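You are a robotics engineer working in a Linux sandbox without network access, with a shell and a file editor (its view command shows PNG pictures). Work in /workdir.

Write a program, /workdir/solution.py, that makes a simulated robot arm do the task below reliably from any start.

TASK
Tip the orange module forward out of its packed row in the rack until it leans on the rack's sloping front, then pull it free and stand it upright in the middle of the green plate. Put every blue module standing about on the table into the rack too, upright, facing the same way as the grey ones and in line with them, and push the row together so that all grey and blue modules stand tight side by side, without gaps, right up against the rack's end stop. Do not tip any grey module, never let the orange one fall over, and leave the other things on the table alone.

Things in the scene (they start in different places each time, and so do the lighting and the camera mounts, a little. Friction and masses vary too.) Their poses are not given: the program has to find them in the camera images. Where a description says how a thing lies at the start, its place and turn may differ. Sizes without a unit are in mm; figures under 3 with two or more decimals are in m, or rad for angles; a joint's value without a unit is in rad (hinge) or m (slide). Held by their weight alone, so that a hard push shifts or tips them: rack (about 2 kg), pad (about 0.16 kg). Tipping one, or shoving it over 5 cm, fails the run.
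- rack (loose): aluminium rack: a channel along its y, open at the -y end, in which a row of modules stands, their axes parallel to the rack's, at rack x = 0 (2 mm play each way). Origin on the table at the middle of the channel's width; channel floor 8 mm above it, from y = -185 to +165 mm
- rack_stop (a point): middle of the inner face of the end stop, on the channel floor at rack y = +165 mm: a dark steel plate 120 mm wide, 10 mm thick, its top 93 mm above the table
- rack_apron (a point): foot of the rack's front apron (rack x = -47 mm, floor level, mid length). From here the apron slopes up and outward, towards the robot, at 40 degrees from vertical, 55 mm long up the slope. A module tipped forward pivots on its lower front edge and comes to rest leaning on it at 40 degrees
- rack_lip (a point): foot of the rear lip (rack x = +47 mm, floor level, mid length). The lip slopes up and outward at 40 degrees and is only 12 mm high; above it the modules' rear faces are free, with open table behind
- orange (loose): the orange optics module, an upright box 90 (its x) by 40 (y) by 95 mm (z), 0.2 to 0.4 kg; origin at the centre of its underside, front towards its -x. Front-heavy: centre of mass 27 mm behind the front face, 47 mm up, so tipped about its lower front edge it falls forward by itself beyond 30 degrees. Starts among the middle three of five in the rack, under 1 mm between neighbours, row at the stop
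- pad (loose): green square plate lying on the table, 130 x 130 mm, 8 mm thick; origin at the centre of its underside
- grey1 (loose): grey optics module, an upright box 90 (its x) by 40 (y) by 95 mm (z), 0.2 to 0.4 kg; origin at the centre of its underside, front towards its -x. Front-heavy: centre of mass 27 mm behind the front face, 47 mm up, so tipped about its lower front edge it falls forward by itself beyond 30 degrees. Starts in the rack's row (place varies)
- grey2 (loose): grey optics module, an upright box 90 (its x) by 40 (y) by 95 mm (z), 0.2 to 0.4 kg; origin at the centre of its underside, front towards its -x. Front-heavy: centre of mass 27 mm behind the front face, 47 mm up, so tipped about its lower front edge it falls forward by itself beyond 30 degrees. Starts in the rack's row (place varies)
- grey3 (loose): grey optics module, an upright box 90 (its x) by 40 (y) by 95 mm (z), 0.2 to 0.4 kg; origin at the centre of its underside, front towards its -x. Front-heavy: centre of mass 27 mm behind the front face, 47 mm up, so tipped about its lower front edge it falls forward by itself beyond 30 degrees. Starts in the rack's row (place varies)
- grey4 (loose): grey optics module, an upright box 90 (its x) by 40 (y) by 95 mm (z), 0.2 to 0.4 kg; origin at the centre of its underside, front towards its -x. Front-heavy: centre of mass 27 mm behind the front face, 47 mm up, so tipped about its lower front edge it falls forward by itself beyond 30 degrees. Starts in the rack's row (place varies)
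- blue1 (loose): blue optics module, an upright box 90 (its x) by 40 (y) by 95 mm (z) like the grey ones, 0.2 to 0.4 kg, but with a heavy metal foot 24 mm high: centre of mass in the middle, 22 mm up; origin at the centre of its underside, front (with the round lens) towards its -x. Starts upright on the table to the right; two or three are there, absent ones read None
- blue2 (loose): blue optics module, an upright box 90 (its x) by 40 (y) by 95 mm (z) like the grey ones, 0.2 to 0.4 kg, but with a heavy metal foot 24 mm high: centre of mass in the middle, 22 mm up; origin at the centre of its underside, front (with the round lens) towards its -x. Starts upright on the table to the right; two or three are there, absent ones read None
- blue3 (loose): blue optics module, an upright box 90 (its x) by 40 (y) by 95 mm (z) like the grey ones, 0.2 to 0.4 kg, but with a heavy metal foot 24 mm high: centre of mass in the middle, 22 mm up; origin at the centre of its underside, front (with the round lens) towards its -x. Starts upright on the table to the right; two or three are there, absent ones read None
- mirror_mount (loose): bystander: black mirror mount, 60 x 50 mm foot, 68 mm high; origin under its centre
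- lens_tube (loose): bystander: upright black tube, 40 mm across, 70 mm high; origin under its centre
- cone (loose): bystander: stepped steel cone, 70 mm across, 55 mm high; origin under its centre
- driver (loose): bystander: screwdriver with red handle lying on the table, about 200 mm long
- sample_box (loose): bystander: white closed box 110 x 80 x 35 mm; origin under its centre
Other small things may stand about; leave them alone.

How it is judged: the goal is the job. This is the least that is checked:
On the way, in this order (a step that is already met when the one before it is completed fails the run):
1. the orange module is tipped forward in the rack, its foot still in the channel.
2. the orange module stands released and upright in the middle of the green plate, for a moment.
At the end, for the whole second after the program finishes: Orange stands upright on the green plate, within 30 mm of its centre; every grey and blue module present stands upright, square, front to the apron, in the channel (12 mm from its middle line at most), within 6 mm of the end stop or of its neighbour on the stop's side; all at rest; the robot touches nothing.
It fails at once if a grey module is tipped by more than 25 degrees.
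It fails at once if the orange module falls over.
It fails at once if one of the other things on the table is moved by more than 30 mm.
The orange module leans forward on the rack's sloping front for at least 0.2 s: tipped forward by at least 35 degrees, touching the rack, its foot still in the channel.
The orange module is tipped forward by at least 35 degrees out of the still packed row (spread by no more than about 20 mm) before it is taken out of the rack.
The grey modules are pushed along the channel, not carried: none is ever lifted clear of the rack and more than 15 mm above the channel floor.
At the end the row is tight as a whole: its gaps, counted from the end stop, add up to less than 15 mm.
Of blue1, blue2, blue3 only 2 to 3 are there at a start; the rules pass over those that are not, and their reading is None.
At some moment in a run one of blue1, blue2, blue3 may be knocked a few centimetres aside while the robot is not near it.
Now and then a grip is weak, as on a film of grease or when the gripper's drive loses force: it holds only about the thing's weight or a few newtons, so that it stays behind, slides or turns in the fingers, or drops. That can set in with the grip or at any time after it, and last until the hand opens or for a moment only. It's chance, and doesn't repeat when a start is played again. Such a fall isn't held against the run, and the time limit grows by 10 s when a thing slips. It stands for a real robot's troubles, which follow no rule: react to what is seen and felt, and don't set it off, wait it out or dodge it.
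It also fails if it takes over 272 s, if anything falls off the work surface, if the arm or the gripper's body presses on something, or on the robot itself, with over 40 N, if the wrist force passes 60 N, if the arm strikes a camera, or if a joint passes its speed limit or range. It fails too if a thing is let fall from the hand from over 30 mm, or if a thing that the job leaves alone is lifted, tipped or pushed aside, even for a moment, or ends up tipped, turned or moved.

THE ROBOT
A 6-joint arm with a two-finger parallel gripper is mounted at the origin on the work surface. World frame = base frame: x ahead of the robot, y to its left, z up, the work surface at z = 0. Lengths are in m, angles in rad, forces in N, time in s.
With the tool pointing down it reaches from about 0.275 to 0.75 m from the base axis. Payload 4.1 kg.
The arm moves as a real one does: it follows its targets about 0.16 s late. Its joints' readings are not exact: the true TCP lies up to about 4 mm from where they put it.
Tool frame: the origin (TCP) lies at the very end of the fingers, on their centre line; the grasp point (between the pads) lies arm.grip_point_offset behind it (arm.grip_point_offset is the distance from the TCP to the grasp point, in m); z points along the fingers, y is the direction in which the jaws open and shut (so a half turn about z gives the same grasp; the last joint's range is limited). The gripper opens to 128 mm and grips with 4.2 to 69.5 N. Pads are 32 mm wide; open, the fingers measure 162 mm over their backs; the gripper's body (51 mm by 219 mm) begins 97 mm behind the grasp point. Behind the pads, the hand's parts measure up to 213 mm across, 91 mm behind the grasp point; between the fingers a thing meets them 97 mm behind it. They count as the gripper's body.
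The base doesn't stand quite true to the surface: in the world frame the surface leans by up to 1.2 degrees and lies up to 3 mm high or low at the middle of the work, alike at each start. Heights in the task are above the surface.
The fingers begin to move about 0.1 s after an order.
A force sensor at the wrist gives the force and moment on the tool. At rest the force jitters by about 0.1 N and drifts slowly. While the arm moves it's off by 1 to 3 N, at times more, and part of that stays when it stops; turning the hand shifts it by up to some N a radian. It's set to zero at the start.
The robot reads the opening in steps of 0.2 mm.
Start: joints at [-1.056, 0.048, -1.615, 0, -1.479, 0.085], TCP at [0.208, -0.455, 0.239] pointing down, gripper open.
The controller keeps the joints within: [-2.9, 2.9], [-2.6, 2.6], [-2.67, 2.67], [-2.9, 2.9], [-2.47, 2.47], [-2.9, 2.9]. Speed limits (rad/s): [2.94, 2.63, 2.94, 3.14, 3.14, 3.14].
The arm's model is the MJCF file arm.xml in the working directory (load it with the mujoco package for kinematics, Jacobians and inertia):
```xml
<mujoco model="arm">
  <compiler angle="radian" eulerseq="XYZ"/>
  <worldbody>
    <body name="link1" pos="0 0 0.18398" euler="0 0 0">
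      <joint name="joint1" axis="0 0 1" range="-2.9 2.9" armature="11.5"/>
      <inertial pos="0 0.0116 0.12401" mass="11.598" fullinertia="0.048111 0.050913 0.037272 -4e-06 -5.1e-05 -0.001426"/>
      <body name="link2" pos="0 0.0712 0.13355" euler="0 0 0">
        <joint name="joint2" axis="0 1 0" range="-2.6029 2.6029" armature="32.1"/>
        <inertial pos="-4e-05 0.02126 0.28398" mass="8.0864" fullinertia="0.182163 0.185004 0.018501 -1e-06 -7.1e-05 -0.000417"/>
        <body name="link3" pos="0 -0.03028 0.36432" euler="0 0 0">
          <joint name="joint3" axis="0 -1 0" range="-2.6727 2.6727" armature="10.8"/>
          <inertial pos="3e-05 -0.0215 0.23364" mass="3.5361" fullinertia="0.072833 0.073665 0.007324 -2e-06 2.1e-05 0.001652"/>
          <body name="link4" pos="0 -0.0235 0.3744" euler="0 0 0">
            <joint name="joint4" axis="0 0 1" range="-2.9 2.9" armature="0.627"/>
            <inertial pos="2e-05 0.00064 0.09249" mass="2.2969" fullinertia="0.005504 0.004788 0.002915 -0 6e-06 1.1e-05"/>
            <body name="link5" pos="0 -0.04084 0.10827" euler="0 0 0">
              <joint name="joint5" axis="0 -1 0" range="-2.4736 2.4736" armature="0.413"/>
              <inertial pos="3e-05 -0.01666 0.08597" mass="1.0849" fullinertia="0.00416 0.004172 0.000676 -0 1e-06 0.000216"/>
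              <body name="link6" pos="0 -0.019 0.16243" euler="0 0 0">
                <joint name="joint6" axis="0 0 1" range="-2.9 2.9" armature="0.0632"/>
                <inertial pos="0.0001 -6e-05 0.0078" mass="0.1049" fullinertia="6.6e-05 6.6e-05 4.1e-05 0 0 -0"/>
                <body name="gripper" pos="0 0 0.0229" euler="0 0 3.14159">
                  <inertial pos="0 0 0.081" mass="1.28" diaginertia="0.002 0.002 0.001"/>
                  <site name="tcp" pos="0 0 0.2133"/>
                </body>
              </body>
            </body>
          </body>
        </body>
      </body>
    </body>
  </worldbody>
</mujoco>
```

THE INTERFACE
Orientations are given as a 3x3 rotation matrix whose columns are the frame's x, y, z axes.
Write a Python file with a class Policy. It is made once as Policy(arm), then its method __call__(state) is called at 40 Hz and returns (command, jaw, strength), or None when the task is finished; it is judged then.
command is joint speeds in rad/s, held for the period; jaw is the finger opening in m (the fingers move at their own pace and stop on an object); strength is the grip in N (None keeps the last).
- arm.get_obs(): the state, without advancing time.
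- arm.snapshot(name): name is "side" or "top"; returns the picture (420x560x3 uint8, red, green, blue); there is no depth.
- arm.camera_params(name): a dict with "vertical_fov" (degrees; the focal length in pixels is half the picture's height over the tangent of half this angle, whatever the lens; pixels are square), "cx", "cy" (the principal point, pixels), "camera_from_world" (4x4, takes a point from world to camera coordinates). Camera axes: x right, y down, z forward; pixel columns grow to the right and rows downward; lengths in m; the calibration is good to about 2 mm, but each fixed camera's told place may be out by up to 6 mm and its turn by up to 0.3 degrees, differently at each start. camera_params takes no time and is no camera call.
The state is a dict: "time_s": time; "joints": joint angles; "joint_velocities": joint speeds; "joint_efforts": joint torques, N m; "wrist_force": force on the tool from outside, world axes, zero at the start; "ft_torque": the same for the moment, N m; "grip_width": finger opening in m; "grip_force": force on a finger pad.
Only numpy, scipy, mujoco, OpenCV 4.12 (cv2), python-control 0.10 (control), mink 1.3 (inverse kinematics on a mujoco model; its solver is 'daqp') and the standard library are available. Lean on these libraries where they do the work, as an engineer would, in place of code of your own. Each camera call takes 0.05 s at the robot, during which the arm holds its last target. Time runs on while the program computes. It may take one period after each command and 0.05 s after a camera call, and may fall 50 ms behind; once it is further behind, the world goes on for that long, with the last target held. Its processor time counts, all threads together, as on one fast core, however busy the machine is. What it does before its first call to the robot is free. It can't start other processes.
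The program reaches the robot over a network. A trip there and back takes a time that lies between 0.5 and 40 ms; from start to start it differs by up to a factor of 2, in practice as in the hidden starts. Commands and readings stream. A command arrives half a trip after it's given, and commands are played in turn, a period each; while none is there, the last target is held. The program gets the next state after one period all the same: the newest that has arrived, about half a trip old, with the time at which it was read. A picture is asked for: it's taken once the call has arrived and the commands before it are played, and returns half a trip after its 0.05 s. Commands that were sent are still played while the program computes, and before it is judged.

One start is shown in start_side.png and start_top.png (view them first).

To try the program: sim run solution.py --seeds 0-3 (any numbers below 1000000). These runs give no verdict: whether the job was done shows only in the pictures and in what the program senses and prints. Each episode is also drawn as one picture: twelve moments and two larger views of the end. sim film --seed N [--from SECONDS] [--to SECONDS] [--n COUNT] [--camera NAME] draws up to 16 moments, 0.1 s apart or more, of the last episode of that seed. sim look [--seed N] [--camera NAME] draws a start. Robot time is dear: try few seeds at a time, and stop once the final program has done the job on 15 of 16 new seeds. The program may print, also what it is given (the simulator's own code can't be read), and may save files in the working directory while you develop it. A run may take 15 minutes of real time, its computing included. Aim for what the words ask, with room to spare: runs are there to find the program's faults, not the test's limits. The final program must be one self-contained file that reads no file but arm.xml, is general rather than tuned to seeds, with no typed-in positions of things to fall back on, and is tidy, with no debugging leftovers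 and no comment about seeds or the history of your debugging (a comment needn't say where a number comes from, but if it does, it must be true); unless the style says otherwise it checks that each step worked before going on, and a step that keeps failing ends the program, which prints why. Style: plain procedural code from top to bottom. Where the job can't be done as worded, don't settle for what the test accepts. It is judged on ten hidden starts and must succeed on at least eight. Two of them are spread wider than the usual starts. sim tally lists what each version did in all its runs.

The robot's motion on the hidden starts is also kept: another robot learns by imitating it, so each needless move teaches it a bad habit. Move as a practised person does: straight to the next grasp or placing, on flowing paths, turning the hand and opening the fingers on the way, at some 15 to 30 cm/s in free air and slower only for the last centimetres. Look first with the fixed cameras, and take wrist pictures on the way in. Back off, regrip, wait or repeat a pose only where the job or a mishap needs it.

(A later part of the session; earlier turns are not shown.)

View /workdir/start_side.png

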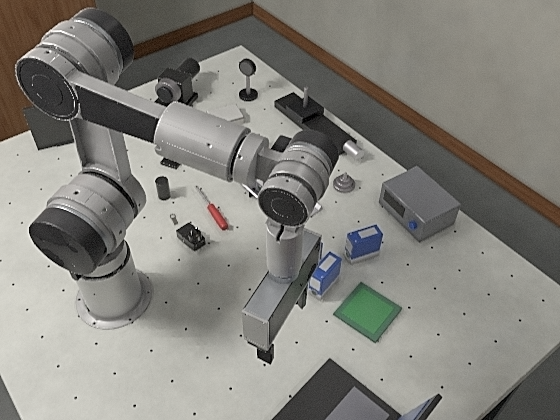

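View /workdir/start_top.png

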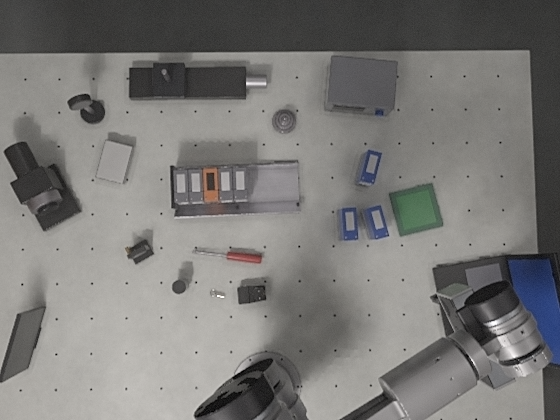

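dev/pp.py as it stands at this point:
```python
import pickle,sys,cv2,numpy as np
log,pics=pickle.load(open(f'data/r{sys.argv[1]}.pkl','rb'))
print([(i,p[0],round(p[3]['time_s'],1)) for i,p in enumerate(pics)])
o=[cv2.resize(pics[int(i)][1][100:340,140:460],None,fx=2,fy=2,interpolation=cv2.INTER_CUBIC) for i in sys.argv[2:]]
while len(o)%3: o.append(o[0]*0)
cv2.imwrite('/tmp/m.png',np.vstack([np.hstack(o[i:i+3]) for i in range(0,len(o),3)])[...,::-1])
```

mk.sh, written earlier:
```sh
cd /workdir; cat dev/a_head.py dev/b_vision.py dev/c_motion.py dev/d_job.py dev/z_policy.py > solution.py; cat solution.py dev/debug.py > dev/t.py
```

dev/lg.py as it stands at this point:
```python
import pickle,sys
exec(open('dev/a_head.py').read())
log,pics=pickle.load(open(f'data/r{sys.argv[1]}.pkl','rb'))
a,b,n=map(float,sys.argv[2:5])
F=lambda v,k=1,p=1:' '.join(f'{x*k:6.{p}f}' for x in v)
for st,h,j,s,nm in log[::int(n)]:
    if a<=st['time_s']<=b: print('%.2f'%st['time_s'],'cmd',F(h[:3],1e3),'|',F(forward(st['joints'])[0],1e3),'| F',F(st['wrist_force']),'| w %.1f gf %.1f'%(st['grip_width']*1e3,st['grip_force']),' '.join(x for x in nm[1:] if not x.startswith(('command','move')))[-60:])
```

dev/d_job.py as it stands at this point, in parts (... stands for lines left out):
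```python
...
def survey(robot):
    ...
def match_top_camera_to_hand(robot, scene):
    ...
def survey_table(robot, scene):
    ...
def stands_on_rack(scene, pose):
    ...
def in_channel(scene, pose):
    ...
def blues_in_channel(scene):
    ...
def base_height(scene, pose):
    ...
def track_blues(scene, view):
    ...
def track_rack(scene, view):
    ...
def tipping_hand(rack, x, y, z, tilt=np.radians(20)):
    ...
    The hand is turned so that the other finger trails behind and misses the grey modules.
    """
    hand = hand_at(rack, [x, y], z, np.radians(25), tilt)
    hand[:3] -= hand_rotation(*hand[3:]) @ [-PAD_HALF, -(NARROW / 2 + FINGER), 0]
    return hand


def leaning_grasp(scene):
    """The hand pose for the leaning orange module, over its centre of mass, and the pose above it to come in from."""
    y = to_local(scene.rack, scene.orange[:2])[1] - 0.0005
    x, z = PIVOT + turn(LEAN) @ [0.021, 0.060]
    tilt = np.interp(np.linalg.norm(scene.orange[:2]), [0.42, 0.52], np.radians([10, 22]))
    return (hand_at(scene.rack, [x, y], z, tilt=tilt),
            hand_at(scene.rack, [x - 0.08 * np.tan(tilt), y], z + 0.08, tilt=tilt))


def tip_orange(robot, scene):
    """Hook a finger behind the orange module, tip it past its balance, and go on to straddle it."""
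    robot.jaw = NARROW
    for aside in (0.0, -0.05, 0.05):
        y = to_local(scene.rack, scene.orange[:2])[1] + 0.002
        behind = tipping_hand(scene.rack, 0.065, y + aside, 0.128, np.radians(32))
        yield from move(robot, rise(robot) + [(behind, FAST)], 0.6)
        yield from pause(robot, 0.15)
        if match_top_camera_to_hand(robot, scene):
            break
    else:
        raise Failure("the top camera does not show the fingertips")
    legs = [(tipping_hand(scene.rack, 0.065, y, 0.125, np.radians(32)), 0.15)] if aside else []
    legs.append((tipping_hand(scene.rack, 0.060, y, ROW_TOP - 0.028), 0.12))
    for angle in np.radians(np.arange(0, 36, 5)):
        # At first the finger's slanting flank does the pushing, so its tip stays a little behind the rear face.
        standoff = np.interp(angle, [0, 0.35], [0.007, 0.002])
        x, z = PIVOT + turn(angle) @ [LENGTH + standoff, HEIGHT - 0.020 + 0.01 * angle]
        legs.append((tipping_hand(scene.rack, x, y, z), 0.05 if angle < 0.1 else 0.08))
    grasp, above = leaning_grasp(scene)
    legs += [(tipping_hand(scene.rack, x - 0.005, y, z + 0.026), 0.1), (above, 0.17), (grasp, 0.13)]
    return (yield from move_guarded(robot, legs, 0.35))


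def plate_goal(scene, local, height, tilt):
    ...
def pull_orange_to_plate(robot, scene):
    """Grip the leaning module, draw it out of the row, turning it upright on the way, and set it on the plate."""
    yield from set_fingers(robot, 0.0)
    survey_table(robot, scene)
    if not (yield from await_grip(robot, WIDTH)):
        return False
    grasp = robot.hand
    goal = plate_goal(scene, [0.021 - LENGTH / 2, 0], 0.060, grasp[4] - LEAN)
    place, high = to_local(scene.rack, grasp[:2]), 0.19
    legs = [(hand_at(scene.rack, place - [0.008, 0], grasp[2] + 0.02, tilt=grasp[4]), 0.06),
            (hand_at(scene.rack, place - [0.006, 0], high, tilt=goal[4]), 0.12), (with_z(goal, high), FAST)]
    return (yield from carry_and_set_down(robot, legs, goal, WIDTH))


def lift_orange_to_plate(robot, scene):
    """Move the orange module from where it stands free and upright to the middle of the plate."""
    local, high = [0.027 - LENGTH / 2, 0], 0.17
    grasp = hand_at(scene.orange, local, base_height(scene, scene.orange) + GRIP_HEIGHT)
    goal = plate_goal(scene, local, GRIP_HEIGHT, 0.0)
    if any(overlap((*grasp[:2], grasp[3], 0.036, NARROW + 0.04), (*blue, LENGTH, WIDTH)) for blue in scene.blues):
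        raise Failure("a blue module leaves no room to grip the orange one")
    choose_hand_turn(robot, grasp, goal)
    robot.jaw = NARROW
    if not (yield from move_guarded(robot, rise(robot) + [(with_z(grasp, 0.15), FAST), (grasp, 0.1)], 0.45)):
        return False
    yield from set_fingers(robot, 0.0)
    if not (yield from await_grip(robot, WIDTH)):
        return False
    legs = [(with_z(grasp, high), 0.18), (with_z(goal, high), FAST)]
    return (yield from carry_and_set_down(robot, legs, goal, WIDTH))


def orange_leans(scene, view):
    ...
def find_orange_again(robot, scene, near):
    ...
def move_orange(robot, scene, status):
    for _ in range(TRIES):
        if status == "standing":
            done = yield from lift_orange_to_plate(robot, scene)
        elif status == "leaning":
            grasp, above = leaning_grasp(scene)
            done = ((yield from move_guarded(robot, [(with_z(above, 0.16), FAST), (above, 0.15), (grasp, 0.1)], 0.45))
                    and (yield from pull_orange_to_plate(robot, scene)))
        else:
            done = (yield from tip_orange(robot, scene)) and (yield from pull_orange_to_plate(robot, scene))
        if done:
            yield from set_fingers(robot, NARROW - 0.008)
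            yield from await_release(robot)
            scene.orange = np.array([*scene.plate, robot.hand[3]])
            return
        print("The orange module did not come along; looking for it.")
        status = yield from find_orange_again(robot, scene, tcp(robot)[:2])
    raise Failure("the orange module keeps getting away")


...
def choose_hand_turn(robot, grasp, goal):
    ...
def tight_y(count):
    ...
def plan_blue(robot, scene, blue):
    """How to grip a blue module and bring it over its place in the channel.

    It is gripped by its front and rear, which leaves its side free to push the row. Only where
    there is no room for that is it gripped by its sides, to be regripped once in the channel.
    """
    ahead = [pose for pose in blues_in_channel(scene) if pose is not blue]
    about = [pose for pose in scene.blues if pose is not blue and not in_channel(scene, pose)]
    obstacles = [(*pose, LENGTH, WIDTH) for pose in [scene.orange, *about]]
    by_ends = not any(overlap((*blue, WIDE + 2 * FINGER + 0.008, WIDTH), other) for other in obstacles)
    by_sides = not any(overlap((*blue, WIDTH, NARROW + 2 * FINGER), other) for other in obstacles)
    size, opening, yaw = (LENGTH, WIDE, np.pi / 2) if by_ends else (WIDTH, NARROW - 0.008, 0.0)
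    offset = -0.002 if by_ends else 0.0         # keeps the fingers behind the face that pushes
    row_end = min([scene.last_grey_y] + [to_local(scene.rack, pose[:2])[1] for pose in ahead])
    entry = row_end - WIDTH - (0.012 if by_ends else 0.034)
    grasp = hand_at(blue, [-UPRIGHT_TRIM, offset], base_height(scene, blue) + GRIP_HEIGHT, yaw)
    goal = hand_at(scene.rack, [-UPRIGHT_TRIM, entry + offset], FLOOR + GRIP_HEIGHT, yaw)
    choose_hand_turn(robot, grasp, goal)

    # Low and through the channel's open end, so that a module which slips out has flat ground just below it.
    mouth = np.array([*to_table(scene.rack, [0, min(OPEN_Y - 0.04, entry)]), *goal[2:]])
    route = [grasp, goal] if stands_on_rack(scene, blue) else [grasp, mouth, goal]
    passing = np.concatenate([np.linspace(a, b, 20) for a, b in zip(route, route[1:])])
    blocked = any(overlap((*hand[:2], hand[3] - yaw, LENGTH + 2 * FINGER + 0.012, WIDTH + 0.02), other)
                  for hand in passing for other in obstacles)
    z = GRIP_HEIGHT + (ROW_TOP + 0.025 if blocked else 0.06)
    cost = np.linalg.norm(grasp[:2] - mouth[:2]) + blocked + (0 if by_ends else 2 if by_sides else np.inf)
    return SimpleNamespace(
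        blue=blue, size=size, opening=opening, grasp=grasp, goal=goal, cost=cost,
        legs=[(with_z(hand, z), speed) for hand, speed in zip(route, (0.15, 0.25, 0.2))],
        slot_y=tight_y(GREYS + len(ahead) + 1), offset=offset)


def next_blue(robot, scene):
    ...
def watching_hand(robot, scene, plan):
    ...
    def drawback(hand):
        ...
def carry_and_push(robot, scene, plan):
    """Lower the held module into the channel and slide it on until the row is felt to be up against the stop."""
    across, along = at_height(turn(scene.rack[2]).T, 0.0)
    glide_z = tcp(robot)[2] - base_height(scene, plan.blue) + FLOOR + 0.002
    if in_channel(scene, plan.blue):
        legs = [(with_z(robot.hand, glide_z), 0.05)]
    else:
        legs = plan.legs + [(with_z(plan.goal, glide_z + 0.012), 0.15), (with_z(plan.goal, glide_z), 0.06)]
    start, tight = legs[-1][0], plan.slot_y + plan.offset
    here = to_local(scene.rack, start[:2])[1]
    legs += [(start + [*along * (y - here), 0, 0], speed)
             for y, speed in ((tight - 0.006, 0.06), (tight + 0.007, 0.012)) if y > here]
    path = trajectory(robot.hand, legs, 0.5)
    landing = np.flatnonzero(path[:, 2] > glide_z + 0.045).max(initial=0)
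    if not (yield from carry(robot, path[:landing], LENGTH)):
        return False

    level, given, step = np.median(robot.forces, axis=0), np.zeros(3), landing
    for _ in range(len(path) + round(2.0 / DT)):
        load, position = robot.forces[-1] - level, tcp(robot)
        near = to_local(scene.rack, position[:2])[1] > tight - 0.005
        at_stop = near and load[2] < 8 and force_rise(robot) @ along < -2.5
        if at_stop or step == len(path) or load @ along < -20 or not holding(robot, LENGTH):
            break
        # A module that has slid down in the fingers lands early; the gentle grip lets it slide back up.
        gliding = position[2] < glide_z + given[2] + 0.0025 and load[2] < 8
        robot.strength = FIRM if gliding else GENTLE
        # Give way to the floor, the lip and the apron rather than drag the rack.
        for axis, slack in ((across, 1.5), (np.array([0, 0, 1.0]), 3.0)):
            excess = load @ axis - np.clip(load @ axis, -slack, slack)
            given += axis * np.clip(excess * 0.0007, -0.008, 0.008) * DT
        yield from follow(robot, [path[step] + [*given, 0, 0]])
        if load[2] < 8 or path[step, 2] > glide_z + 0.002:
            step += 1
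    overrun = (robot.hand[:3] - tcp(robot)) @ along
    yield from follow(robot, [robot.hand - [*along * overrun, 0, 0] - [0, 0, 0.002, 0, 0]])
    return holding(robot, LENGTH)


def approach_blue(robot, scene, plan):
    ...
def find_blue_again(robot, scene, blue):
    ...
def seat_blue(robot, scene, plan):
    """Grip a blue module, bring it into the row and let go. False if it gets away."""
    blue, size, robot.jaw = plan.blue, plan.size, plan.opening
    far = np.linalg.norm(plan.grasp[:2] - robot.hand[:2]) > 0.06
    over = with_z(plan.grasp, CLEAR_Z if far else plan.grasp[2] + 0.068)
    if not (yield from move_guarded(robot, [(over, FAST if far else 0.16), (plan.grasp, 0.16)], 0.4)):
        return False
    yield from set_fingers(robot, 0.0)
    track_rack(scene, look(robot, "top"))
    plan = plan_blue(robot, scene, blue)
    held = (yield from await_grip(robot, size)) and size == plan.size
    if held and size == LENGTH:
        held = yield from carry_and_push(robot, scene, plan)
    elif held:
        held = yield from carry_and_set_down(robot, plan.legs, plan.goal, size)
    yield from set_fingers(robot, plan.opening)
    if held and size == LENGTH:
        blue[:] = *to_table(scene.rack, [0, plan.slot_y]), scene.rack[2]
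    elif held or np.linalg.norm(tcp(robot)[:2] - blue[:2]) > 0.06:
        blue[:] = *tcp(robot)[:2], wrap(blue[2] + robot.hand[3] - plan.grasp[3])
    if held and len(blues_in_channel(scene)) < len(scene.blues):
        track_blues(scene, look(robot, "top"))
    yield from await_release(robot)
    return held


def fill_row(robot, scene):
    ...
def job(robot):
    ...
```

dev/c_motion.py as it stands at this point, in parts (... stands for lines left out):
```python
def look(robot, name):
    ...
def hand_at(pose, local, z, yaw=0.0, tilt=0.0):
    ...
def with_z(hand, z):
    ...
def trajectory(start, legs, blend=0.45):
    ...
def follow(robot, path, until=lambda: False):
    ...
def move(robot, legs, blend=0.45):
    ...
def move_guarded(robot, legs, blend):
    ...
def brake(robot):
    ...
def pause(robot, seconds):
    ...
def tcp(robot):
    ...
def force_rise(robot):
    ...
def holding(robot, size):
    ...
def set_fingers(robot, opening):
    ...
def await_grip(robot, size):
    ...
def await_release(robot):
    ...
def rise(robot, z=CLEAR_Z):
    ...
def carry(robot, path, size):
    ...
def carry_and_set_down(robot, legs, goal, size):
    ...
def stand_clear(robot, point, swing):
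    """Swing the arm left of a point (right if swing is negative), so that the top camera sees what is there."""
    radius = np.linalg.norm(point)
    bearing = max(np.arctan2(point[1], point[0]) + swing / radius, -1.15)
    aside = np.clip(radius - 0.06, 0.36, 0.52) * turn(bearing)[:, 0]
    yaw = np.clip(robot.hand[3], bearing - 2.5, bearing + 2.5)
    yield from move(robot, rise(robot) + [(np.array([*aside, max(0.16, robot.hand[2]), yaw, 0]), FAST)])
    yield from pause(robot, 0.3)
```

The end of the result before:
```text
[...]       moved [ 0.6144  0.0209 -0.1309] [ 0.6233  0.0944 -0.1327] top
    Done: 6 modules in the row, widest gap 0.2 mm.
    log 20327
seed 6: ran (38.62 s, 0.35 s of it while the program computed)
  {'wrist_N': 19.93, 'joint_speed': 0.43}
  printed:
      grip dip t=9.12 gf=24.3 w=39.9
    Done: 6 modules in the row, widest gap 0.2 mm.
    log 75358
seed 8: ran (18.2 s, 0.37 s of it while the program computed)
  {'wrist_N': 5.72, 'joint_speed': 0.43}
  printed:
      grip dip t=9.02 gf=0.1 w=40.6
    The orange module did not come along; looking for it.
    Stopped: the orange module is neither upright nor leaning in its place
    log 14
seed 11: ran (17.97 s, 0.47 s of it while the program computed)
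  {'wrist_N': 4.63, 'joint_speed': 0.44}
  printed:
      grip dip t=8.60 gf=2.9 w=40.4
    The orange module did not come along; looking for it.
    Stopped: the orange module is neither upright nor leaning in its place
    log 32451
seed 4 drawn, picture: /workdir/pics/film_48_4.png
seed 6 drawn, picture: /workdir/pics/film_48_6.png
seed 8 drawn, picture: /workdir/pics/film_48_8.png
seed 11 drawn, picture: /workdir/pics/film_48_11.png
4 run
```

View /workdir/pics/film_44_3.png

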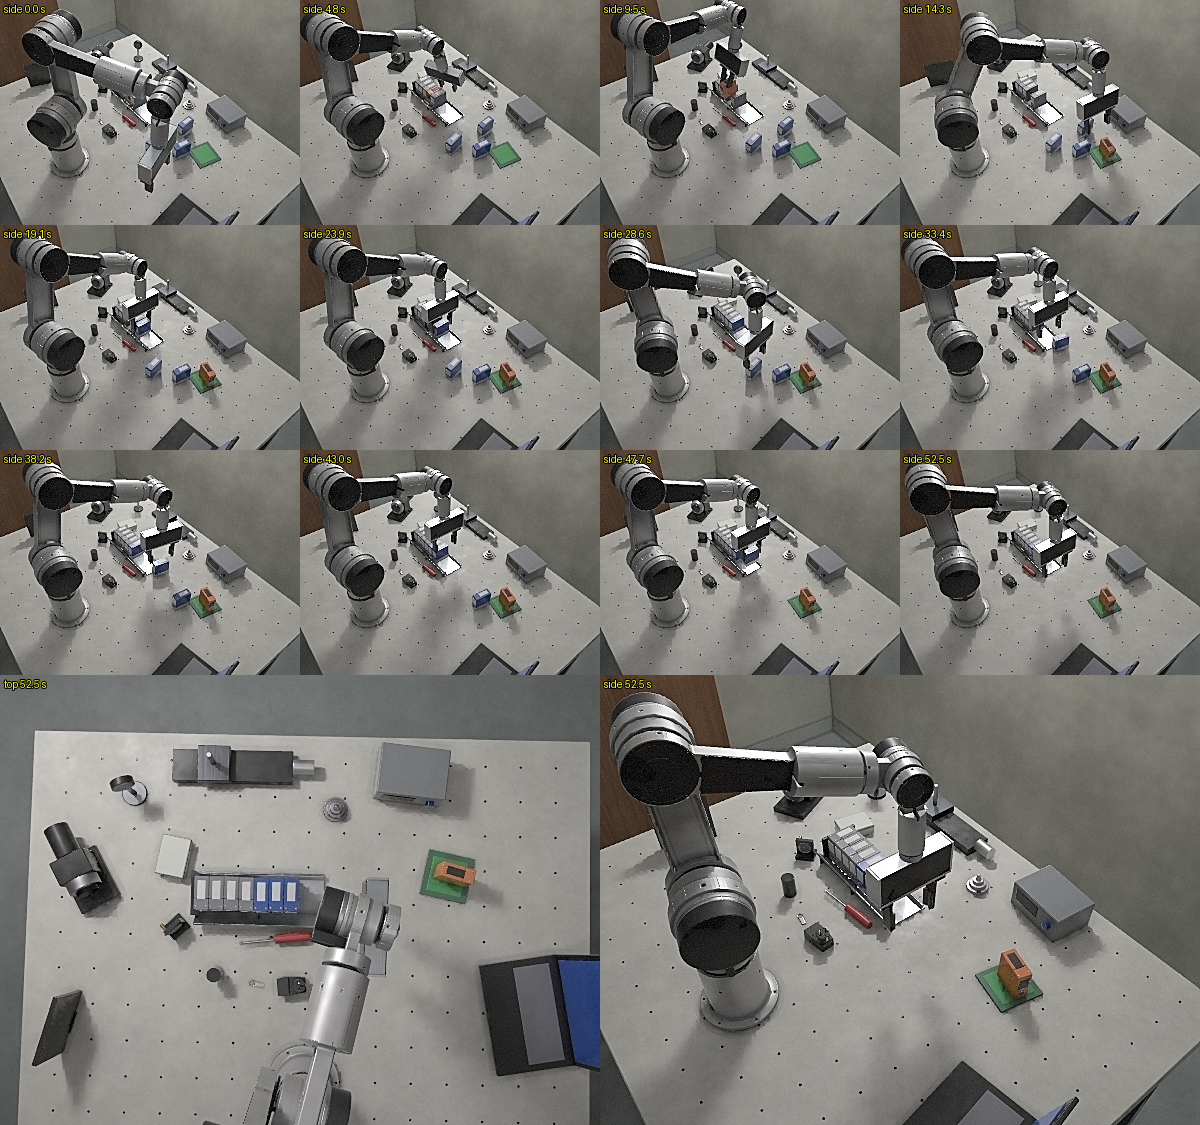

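```bash
cd /workdir; python dev/pp.py 14 3 4 5; cp /tmp/m.png /tmp/m1.png; python dev/pp.py 32451 3 4 5; python -c "
import cv2,numpy as np
f=lambda s:cv2.resize(cv2.imread(f'pics/film_48_{s}.png')[760:1000,850-100:850+220],None,fx=2,fy=2)
cv2.imwrite('/tmp/m.png',np.vstack([np.hstack([cv2.imread('/tmp/m1.png')[:,640:],f(8)]),np.hstack([cv2.imread('/tmp/m.png')[:,640:],f(11)])]))"; python dev/lg.py 75358 8.8 13.5 3 | cut -c1-100
```

View /tmp/m.png

```text
[(0, 'top', 0.1), (1, 'top', 3.8), (2, 'top', 7.7), (3, 'side', 7.7), (4, 'top', 11.7), (5, 'top', 14.0), (6, 'top', 16.8)]
[(0, 'top', 0.1), (1, 'top', 3.7), (2, 'top', 7.6), (3, 'side', 7.6), (4, 'top', 11.4), (5, 'top', 13.6), (6, 'top', 16.4)]
8.82 cmd  514.5   99.8  139.2 |  515.1  100.1  122.7 | F   -0.4    0.0   -3.1 | w 39.9 gf 29.8 nge_t
8.90 cmd  514.7   99.8  146.9 |  515.4  100.1  129.8 | F   -0.9   -0.2   -3.2 | w 39.9 gf 29.8 nge_t
8.97 cmd  514.8   99.8  154.6 |  515.3  100.0  137.1 | F   -0.6    0.2   -3.3 | w 39.9 gf 29.8 nge_t
9.05 cmd  515.0   99.8  162.4 |  515.3  100.1  144.7 | F   -0.6   -0.5   -3.0 | w 39.9 gf 29.8 nge_t
9.12 cmd  515.2   99.7  170.0 |  515.5  100.1  152.5 | F   -0.4   -0.5   -1.5 | w 39.9 gf 24.3 nge_t
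9.20 cmd  515.5   98.6  177.3 |  515.6  100.2  160.2 | F   -0.8   -0.7   -2.4 | w 39.9 gf 30.0 nge_t
9.28 cmd  516.2   94.0  183.4 |  515.9  100.2  167.9 | F   -0.7   -0.1   -3.0 | w 39.9 gf 30.0 nge_t
9.35 cmd  517.7   84.1  187.4 |  516.7   99.5  175.1 | F   -0.1    0.9   -3.3 | w 39.9 gf 30.0 nge_t
9.43 cmd  520.0   68.7  189.4 |  518.4   96.3  181.0 | F   -0.1    1.0   -2.8 | w 39.9 gf 30.0 nge_t
9.50 cmd  522.7   49.4  189.9 |  520.7   89.4  184.9 | F   -0.7    1.6   -3.1 | w 39.9 gf 30.0 nge_t
9.57 cmd  525.7   28.8  190.0 |  523.0   77.1  186.9 | F   -0.9    1.5   -3.1 | w 39.9 gf 30.0 nge_t
9.65 cmd  528.6    8.0  190.0 |  524.9   60.2  187.9 | F    0.1    1.1   -3.4 | w 39.9 gf 30.0 nge_t
9.72 cmd  531.6  -12.8  190.0 |  526.5   40.8  188.8 | F   -1.5    0.4   -3.8 | w 39.9 gf 30.0 nge_t
9.80 cmd  534.6  -33.6  190.0 |  528.4   20.4  190.0 | F   -0.3   -0.0   -1.9 | w 39.9 gf 30.0 nge_t
9.88 cmd  537.5  -54.4  190.0 |  531.1   -0.3  191.4 | F   -1.0    1.4   -3.2 | w 39.9 gf 30.0 nge_t
9.95 cmd  540.5  -75.2  190.0 |  534.4  -21.0  192.0 | F   -1.5   -0.8   -3.8 | w 39.9 gf 30.0 nge_t
10.03 cmd  543.5  -96.0  190.0 |  537.4  -41.8  192.1 | F   -0.9   -0.5   -3.2 | w 39.9 gf 30.0 nge_
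10.10 cmd  546.4 -116.8  190.0 |  540.3  -62.5  191.9 | F   -0.7    0.2   -2.1 | w 39.9 gf 30.0 nge_
10.18 cmd  549.4 -137.5  190.0 |  543.2  -83.3  191.7 | F   -0.2   -0.4   -2.7 | w 39.9 gf 30.0 nge_
10.25 cmd  552.4 -158.3  190.0 |  546.1 -104.1  191.7 | F   -0.6   -0.3   -2.6 | w 39.9 gf 30.0 nge_
10.32 cmd  555.3 -179.1  190.0 |  549.1 -124.8  191.7 | F   -1.4   -0.2   -3.5 | w 39.9 gf 30.0 nge_
10.40 cmd  558.3 -199.9  190.0 |  552.1 -145.6  191.8 | F   -1.8   -0.1   -3.8 | w 39.9 gf 30.0 nge_
10.47 cmd  561.3 -220.7  190.0 |  555.1 -166.4  191.8 | F   -1.0    0.8   -2.3 | w 39.9 gf 30.0 nge_
10.55 cmd  564.2 -241.5  190.0 |  558.1 -187.1  191.8 | F   -0.2    0.4   -3.1 | w 39.9 gf 30.0 nge_
10.62 cmd  567.2 -262.3  190.0 |  561.0 -207.9  191.8 | F   -0.5   -1.1   -2.9 | w 39.9 gf 30.0 nge_
10.70 cmd  570.2 -283.1  190.0 |  563.6 -228.6  191.5 | F    0.5   -2.1   -3.5 | w 39.9 gf 30.0 nge_
10.78 cmd  573.1 -303.9  190.0 |  566.3 -249.3  191.3 | F   -0.9   -1.5   -3.8 | w 39.9 gf 30.0 nge_
10.85 cmd  576.1 -324.6  190.0 |  569.3 -270.1  191.3 | F   -0.4   -1.1   -2.8 | w 39.9 gf 30.0 nge_
10.93 cmd  579.0 -345.2  189.9 |  572.3 -290.9  191.4 | F   -0.9   -0.3   -2.0 | w 39.9 gf 30.0 nge_
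11.00 cmd  581.7 -364.1  188.9 |  575.3 -311.6  191.5 | F   -0.6   -0.4   -1.9 | w 39.9 gf 30.0 nge_
11.07 cmd  583.8 -378.9  185.6 |  578.2 -332.2  191.5 | F   -1.6   -0.5   -2.1 | w 39.9 gf 30.0 nge_
11.15 cmd  585.2 -388.1  179.3 |  581.0 -351.8  190.9 | F    0.6   -0.9   -2.2 | w 39.9 gf 30.0 nge_
11.22 cmd  585.7 -392.0  170.2 |  583.5 -368.8  189.0 | F   -0.6   -2.0   -2.1 | w 39.9 gf 30.0 nge_
11.30 cmd  585.8 -392.9  159.5 |  585.2 -381.3  184.5 | F   -1.4   -2.7   -2.3 | w 39.9 gf 30.0 nge_
11.38 cmd  585.9 -393.0  148.2 |  586.5 -388.7  177.3 | F   -1.0   -1.9   -2.5 | w 39.9 gf 30.0 nge_
11.45 cmd  585.9 -393.0  137.0 |  587.0 -391.7  167.3 | F   -0.7   -1.4   -2.0 | w 39.9 gf 30.0 nge_
11.53 cmd  585.9 -393.0  125.7 |  586.6 -391.9  155.3 | F   -0.3   -0.3   -2.4 | w 39.9 gf 30.0 nge_
11.60 cmd  585.9 -393.0  114.5 |  585.9 -391.7  143.0 | F   -1.0   -1.2   -2.9 | w 39.9 gf 30.0 pull
11.68 cmd  585.9 -393.0  103.3 |  585.8 -391.8  131.3 | F   -0.3   -1.2   -3.0 | w 39.9 gf 10.0 pull
11.75 cmd  585.9 -393.0   92.7 |  586.2 -392.1  120.2 | F   -0.1   -1.1   -2.7 | w 39.9 gf 10.0 pull
11.82 cmd  585.9 -393.0   83.9 |  586.6 -392.3  109.3 | F   -0.0   -1.2   -2.6 | w 39.9 gf 10.0 pull
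11.90 cmd  585.9 -393.0   77.5 |  586.7 -392.4   98.6 | F   -1.1   -1.1   -2.6 | w 39.9 gf 10.0 pull
11.97 cmd  585.9 -393.0   73.6 |  586.3 -392.4   88.7 | F   -1.1   -1.6   -3.4 | w 39.9 gf 10.0 pull
12.05 cmd  585.9 -393.0   71.2 |  585.8 -392.4   80.8 | F   -1.3   -1.0   -3.6 | w 39.9 gf 10.0 pull
12.12 cmd  585.9 -393.0   69.3 |  585.7 -392.5   75.5 | F   -1.0   -1.0   -3.6 | w 39.9 gf 10.0 pull
12.20 cmd  585.9 -393.0   68.7 |  586.3 -393.4   73.7 | F   -2.0    2.1   10.9 | w 39.9 gf 10.0 awai
12.28 cmd  585.9 -393.0   68.7 |  587.4 -394.0   73.3 | F   -2.0    1.4   11.1 | w 39.9 gf 10.0 awai
12.35 cmd  585.9 -393.0   68.7 |  588.1 -394.1   72.5 | F   -0.1   -1.5    1.6 | w 45.8 gf 0.0 await
12.43 cmd  585.9 -393.0   68.7 |  587.5 -393.9   71.2 | F   -1.0   -0.7    0.3 | w 57.6 gf 0.0 fill_
12.50 cmd  585.9 -393.0   70.0 |  586.8 -393.7   70.2 | F   -0.7   -0.7    0.3 | w 61.1 gf 0.0 fill_
12.57 cmd  585.9 -393.0   74.5 |  586.5 -393.6   69.8 | F   -0.7   -0.9    0.3 | w 61.8 gf 0.0 fill_
12.65 cmd  585.9 -393.0   83.5 |  586.3 -393.4   69.8 | F   -0.5   -1.1    0.0 | w 62.1 gf 0.0 fill_
12.72 cmd  585.8 -393.0   96.4 |  585.1 -392.8   71.6 | F   -1.6   -0.9   -0.9 | w 62.1 gf 0.0 fill_
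12.80 cmd  585.4 -392.3  110.6 |  584.3 -392.5   77.6 | F   -2.0   -0.6   -1.2 | w 62.1 gf 0.0 fill_
12.88 cmd  583.2 -388.9  122.7 |  584.7 -392.6   88.9 | F   -2.2   -0.5   -0.8 | w 62.1 gf 0.0 fill_
12.95 cmd  577.8 -380.6  130.6 |  585.9 -392.7  103.8 | F   -0.4   -1.4    0.4 | w 62.1 gf 0.0 fill_
13.03 cmd  569.0 -367.2  134.2 |  586.2 -391.4  118.4 | F    0.3   -2.3   -0.0 | w 62.3 gf 0.0 fill_
13.10 cmd  558.1 -350.6  135.0 |  583.7 -386.0  129.1 | F    0.1   -2.2    1.6 | w 72.0 gf 0.0 fill_
13.18 cmd  546.6 -333.1  135.0 |  577.3 -375.5  135.0 | F    0.9   -1.4    0.5 | w 86.6 gf 0.0 fill_
13.25 cmd  535.1 -315.5  135.0 |  566.4 -360.5  137.0 | F   -0.7   -1.7   -1.1 | w 102.2 gf 0.0 fill
13.32 cmd  523.6 -297.9  135.0 |  554.2 -343.4  137.5 | F   -0.7   -2.0   -0.8 | w 108.3 gf 0.0 fill
13.40 cmd  512.1 -280.4  135.0 |  542.0 -325.8  138.0 | F   -1.1   -1.1   -0.7 | w 109.7 gf 0.0 fill
13.47 cmd  500.6 -262.8  135.0 |  530.4 -308.2  138.6 | F   -2.0   -0.9    0.0 | w 110.0 gf 0.0 fill
```

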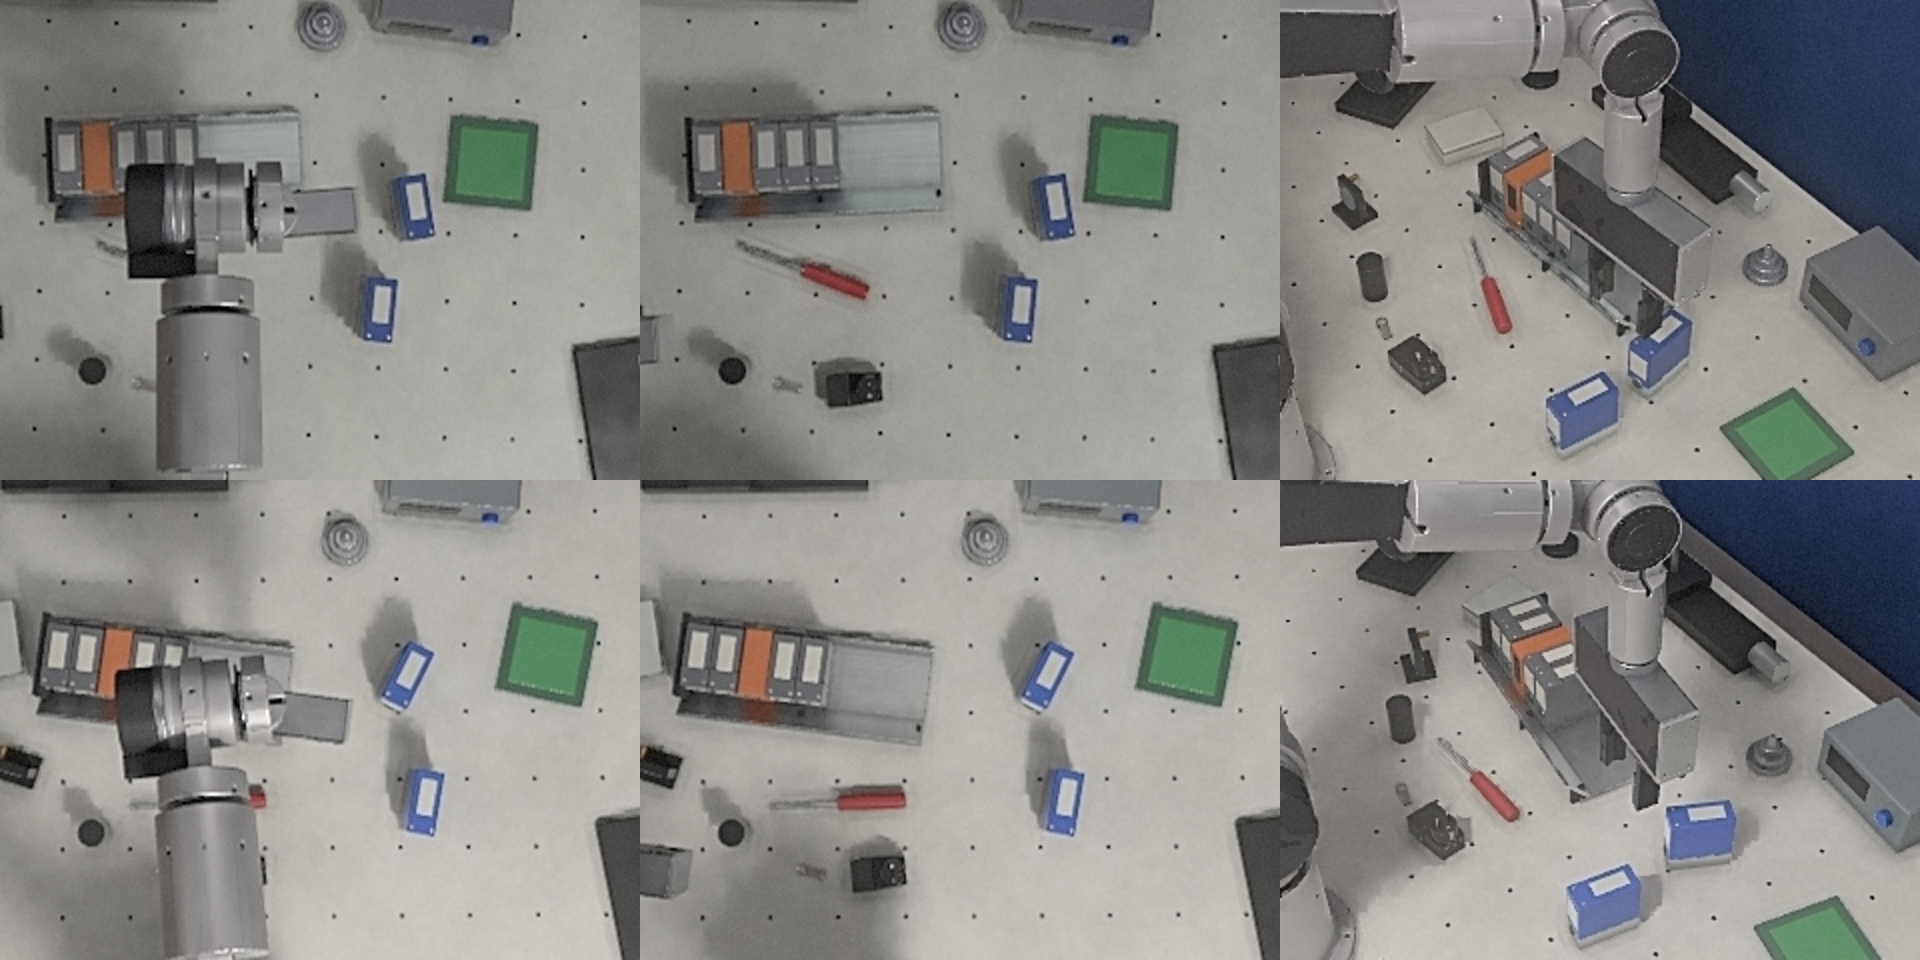

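```bash
cd /workdir; python - <<'E'
def sub(s,a,b,new):
    i=s.index(a); j=s.index(b,i); return s[:i]+new+s[j:]
def rep(s,a,b):
    assert a in s,a
    return s.replace(a,b)
s=open('dev/a_head.py').read()
s=rep(s,"CLEAR_Z =","ORANGE_GRIP = np.array([0.021, 0.060])          # fingertips behind and above the leaning module's front edge\nCLEAR_Z =")
open('dev/a_head.py','w').write(s)
s=open('dev/d_job.py').read()
s=sub(s,"def leaning_grasp","def tip_orange",'''def orange_hand(scene, lift=0.0, lean=LEAN):
    """The hand pose that holds the orange module in its slot, leaning by an angle, its front edge lifted so much."""
    y = to_local(scene.rack, scene.orange[:2])[1] - 0.0005
    x, z = PIVOT + [0, lift] + turn(lean) @ ORANGE_GRIP
    tilt = np.interp(np.linalg.norm(scene.orange[:2]), [0.42, 0.52, 0.62], np.radians([10, 22, 28]))
    return hand_at(scene.rack, [x, y], z, tilt=tilt + lean - LEAN)


def straddling_legs(scene):
    """The way in along the fingers, to either side of the leaning module."""
    grasp = orange_hand(scene)
    direction = hand_rotation(*grasp[3:])[:, 2]
    return [(grasp - [*direction * 0.08 / -direction[2], 0, 0], 0.17), (grasp, 0.13)]


''')
s=rep(s,'''    grasp, above = leaning_grasp(scene)
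    legs += [(tipping_hand(scene.rack, x - 0.005, y, z + 0.026), 0.1), (above, 0.17), (grasp, 0.13)]
    return (yield from move_guarded(robot, legs, 0.35))''','''    legs.append((tipping_hand(scene.rack, x - 0.005, y, z + 0.026), 0.1))
    return (yield from move_guarded(robot, legs + straddling_legs(scene), 0.35))''')
s=sub(s,"    grasp = robot.hand\n","    return (yield from carry_and_set_down",'''    # Its foot stays over the channel until it is upright, so that it would drop back on its foot if it slipped.
    free = orange_hand(scene, 0.128, 0.0)
    goal = plate_goal(scene, [ORANGE_GRIP[0] - LENGTH / 2, 0], ORANGE_GRIP[1], free[4])
    legs = [(orange_hand(scene, 0.042), 0.08), (orange_hand(scene, 0.08, LEAN / 2), 0.12), (free, 0.12),
            (with_z(goal, free[2]), FAST)]
''')
s=sub(s,"            grasp, above = leaning_grasp(scene)\n","        else:\n            done",'''            legs = straddling_legs(scene)
            legs.insert(0, (with_z(legs[0][0], robot.hand[2]), FAST))
            done = (yield from move_guarded(robot, legs, 0.45)) and (yield from pull_orange_to_plate(robot, scene))
''')
s=rep(s,'''    grasp = hand_at(blue, [-UPRIGHT_TRIM, offset], base_height(scene, blue) + GRIP_HEIGHT, yaw)
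    goal = hand_at(scene.rack, [-UPRIGHT_TRIM, entry + offset], FLOOR + GRIP_HEIGHT, yaw)
''','''    apron = (*to_table(scene.rack, [-0.08, -0.01]), scene.rack[2], 0.02, 0.36)
    beside_apron = overlap((*blue, WIDE + 2 * FINGER, NARROW + 2 * FINGER), apron) and not in_channel(scene, blue)
    height = GRIP_HEIGHT + 0.008 * beside_apron
    grasp = hand_at(blue, [-UPRIGHT_TRIM, offset], base_height(scene, blue) + height, yaw)
    goal = hand_at(scene.rack, [-UPRIGHT_TRIM, entry + offset], FLOOR + height, yaw)
''')
s=rep(s,"z = GRIP_HEIGHT + (ROW_TOP","z = height + (ROW_TOP")
s=rep(s,"slot_y=tight_y(GREYS + len(ahead) + 1), offset=offset)","row=ahead + [blue], tight=tight_y(GREYS + len(ahead) + 1) + offset)")
s=rep(s,"plan.slot_y + plan.offset","plan.tight")
s=rep(s,"        blue[:] = *to_table(scene.rack, [0, plan.slot_y]), scene.rack[2]\n","""        for count, pose in enumerate(plan.row, GREYS + 1):
            pose[:] = *to_table(scene.rack, [0, tight_y(count)]), scene.rack[2]
""")
open('dev/d_job.py','w').write(s)
s=open('dev/c_motion.py').read()
s=rep(s,"rise(robot) + [(np.array([*aside, max(0.16, robot.hand[2]), yaw, 0]), FAST)]","rise(robot, 0.16) + [(np.array([*aside, max(0.16, robot.hand[2]), yaw, 0]), FAST)]")
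open('dev/c_motion.py','w').write(s)
E
sh dev/mk.sh; (cat dev/t.py; echo "CASES={14:[(1,0.9,.5)],32451:[(1,0.6,.5),(3,1.35,.4)],5146:[(1,1.25,.5)]}"; cat dev/inject.py) > dev/ti.py; sim run dev/ti.py --seeds 8,9,11 | sed 's/peaks (.*limit): //'
mkdir -p data/looks; for s in $(seq 100 147); do p=$(sim look --seed $s --camera top | awk '{print $2}'); mv $p data/looks/$s.png; done
python -c "
import cv2,numpy as np
ims=[cv2.imread(f'data/looks/{i}.png')[70:300,150:470] for i in range(100,148)]
cv2.imwrite('/tmp/m.png',np.vstack([np.hstack(ims[i*6:i*6+6]) for i in range(8)]))"
```

View /tmp/m.png

```text
seed 8: ran (39.88 s, 0.78 s of it while the program computed)
  {'wrist_N': 11.74, 'joint_speed': 0.51}
  printed:
      grip dip t=9.25 gf=0.7 w=40.6
    The orange module did not come along; looking for it.
    A blue module is not where it was; looking for it.
      moved [ 0.5356 -0.2366  0.1687] [ 0.5401 -0.1667  0.1723] top
      grip dip t=26.37 gf=24.8 w=89.9
    Done: 6 modules in the row, widest gap 0.2 mm.
    log 14
seed 9: ran (48.72 s, 0.74 s of it while the program computed)
  {'wrist_N': 16.13, 'joint_speed': 0.47}
  printed:
      grip dip t=9.54 gf=6.0 w=40.4
    The orange module did not come along; looking for it.
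    Done: 7 modules in the row, widest gap 0.2 mm.
    log 5146
seed 11: ran (49.27 s, 1.09 s of it while the program computed)
  {'wrist_N': 10.52, 'joint_speed': 0.5}
  printed:
      grip dip t=8.88 gf=2.6 w=40.4
    The orange module did not come along; looking for it.
      moved [ 0.551  -0.2038 -0.4772] [ 0.601  -0.1906 -0.4799] side
      grip dip t=30.58 gf=1.6 w=90.2
    A blue module got away; gripping it again.
      moved [ 0.5482  0.0553 -0.1315] [ 0.5363 -0.0703 -0.1178] side
      moved [ 0.5603  0.1315 -0.1315] [ 0.5635  0.1553 -0.1324] side
    Done: 6 modules in the row, widest gap 0.3 mm.
    log 32451
seed 8 drawn, picture: /workdir/pics/film_51_8.png
seed 9 drawn, picture: /workdir/pics/film_51_9.png
seed 11 drawn, picture: /workdir/pics/film_51_11.png
3 run
```

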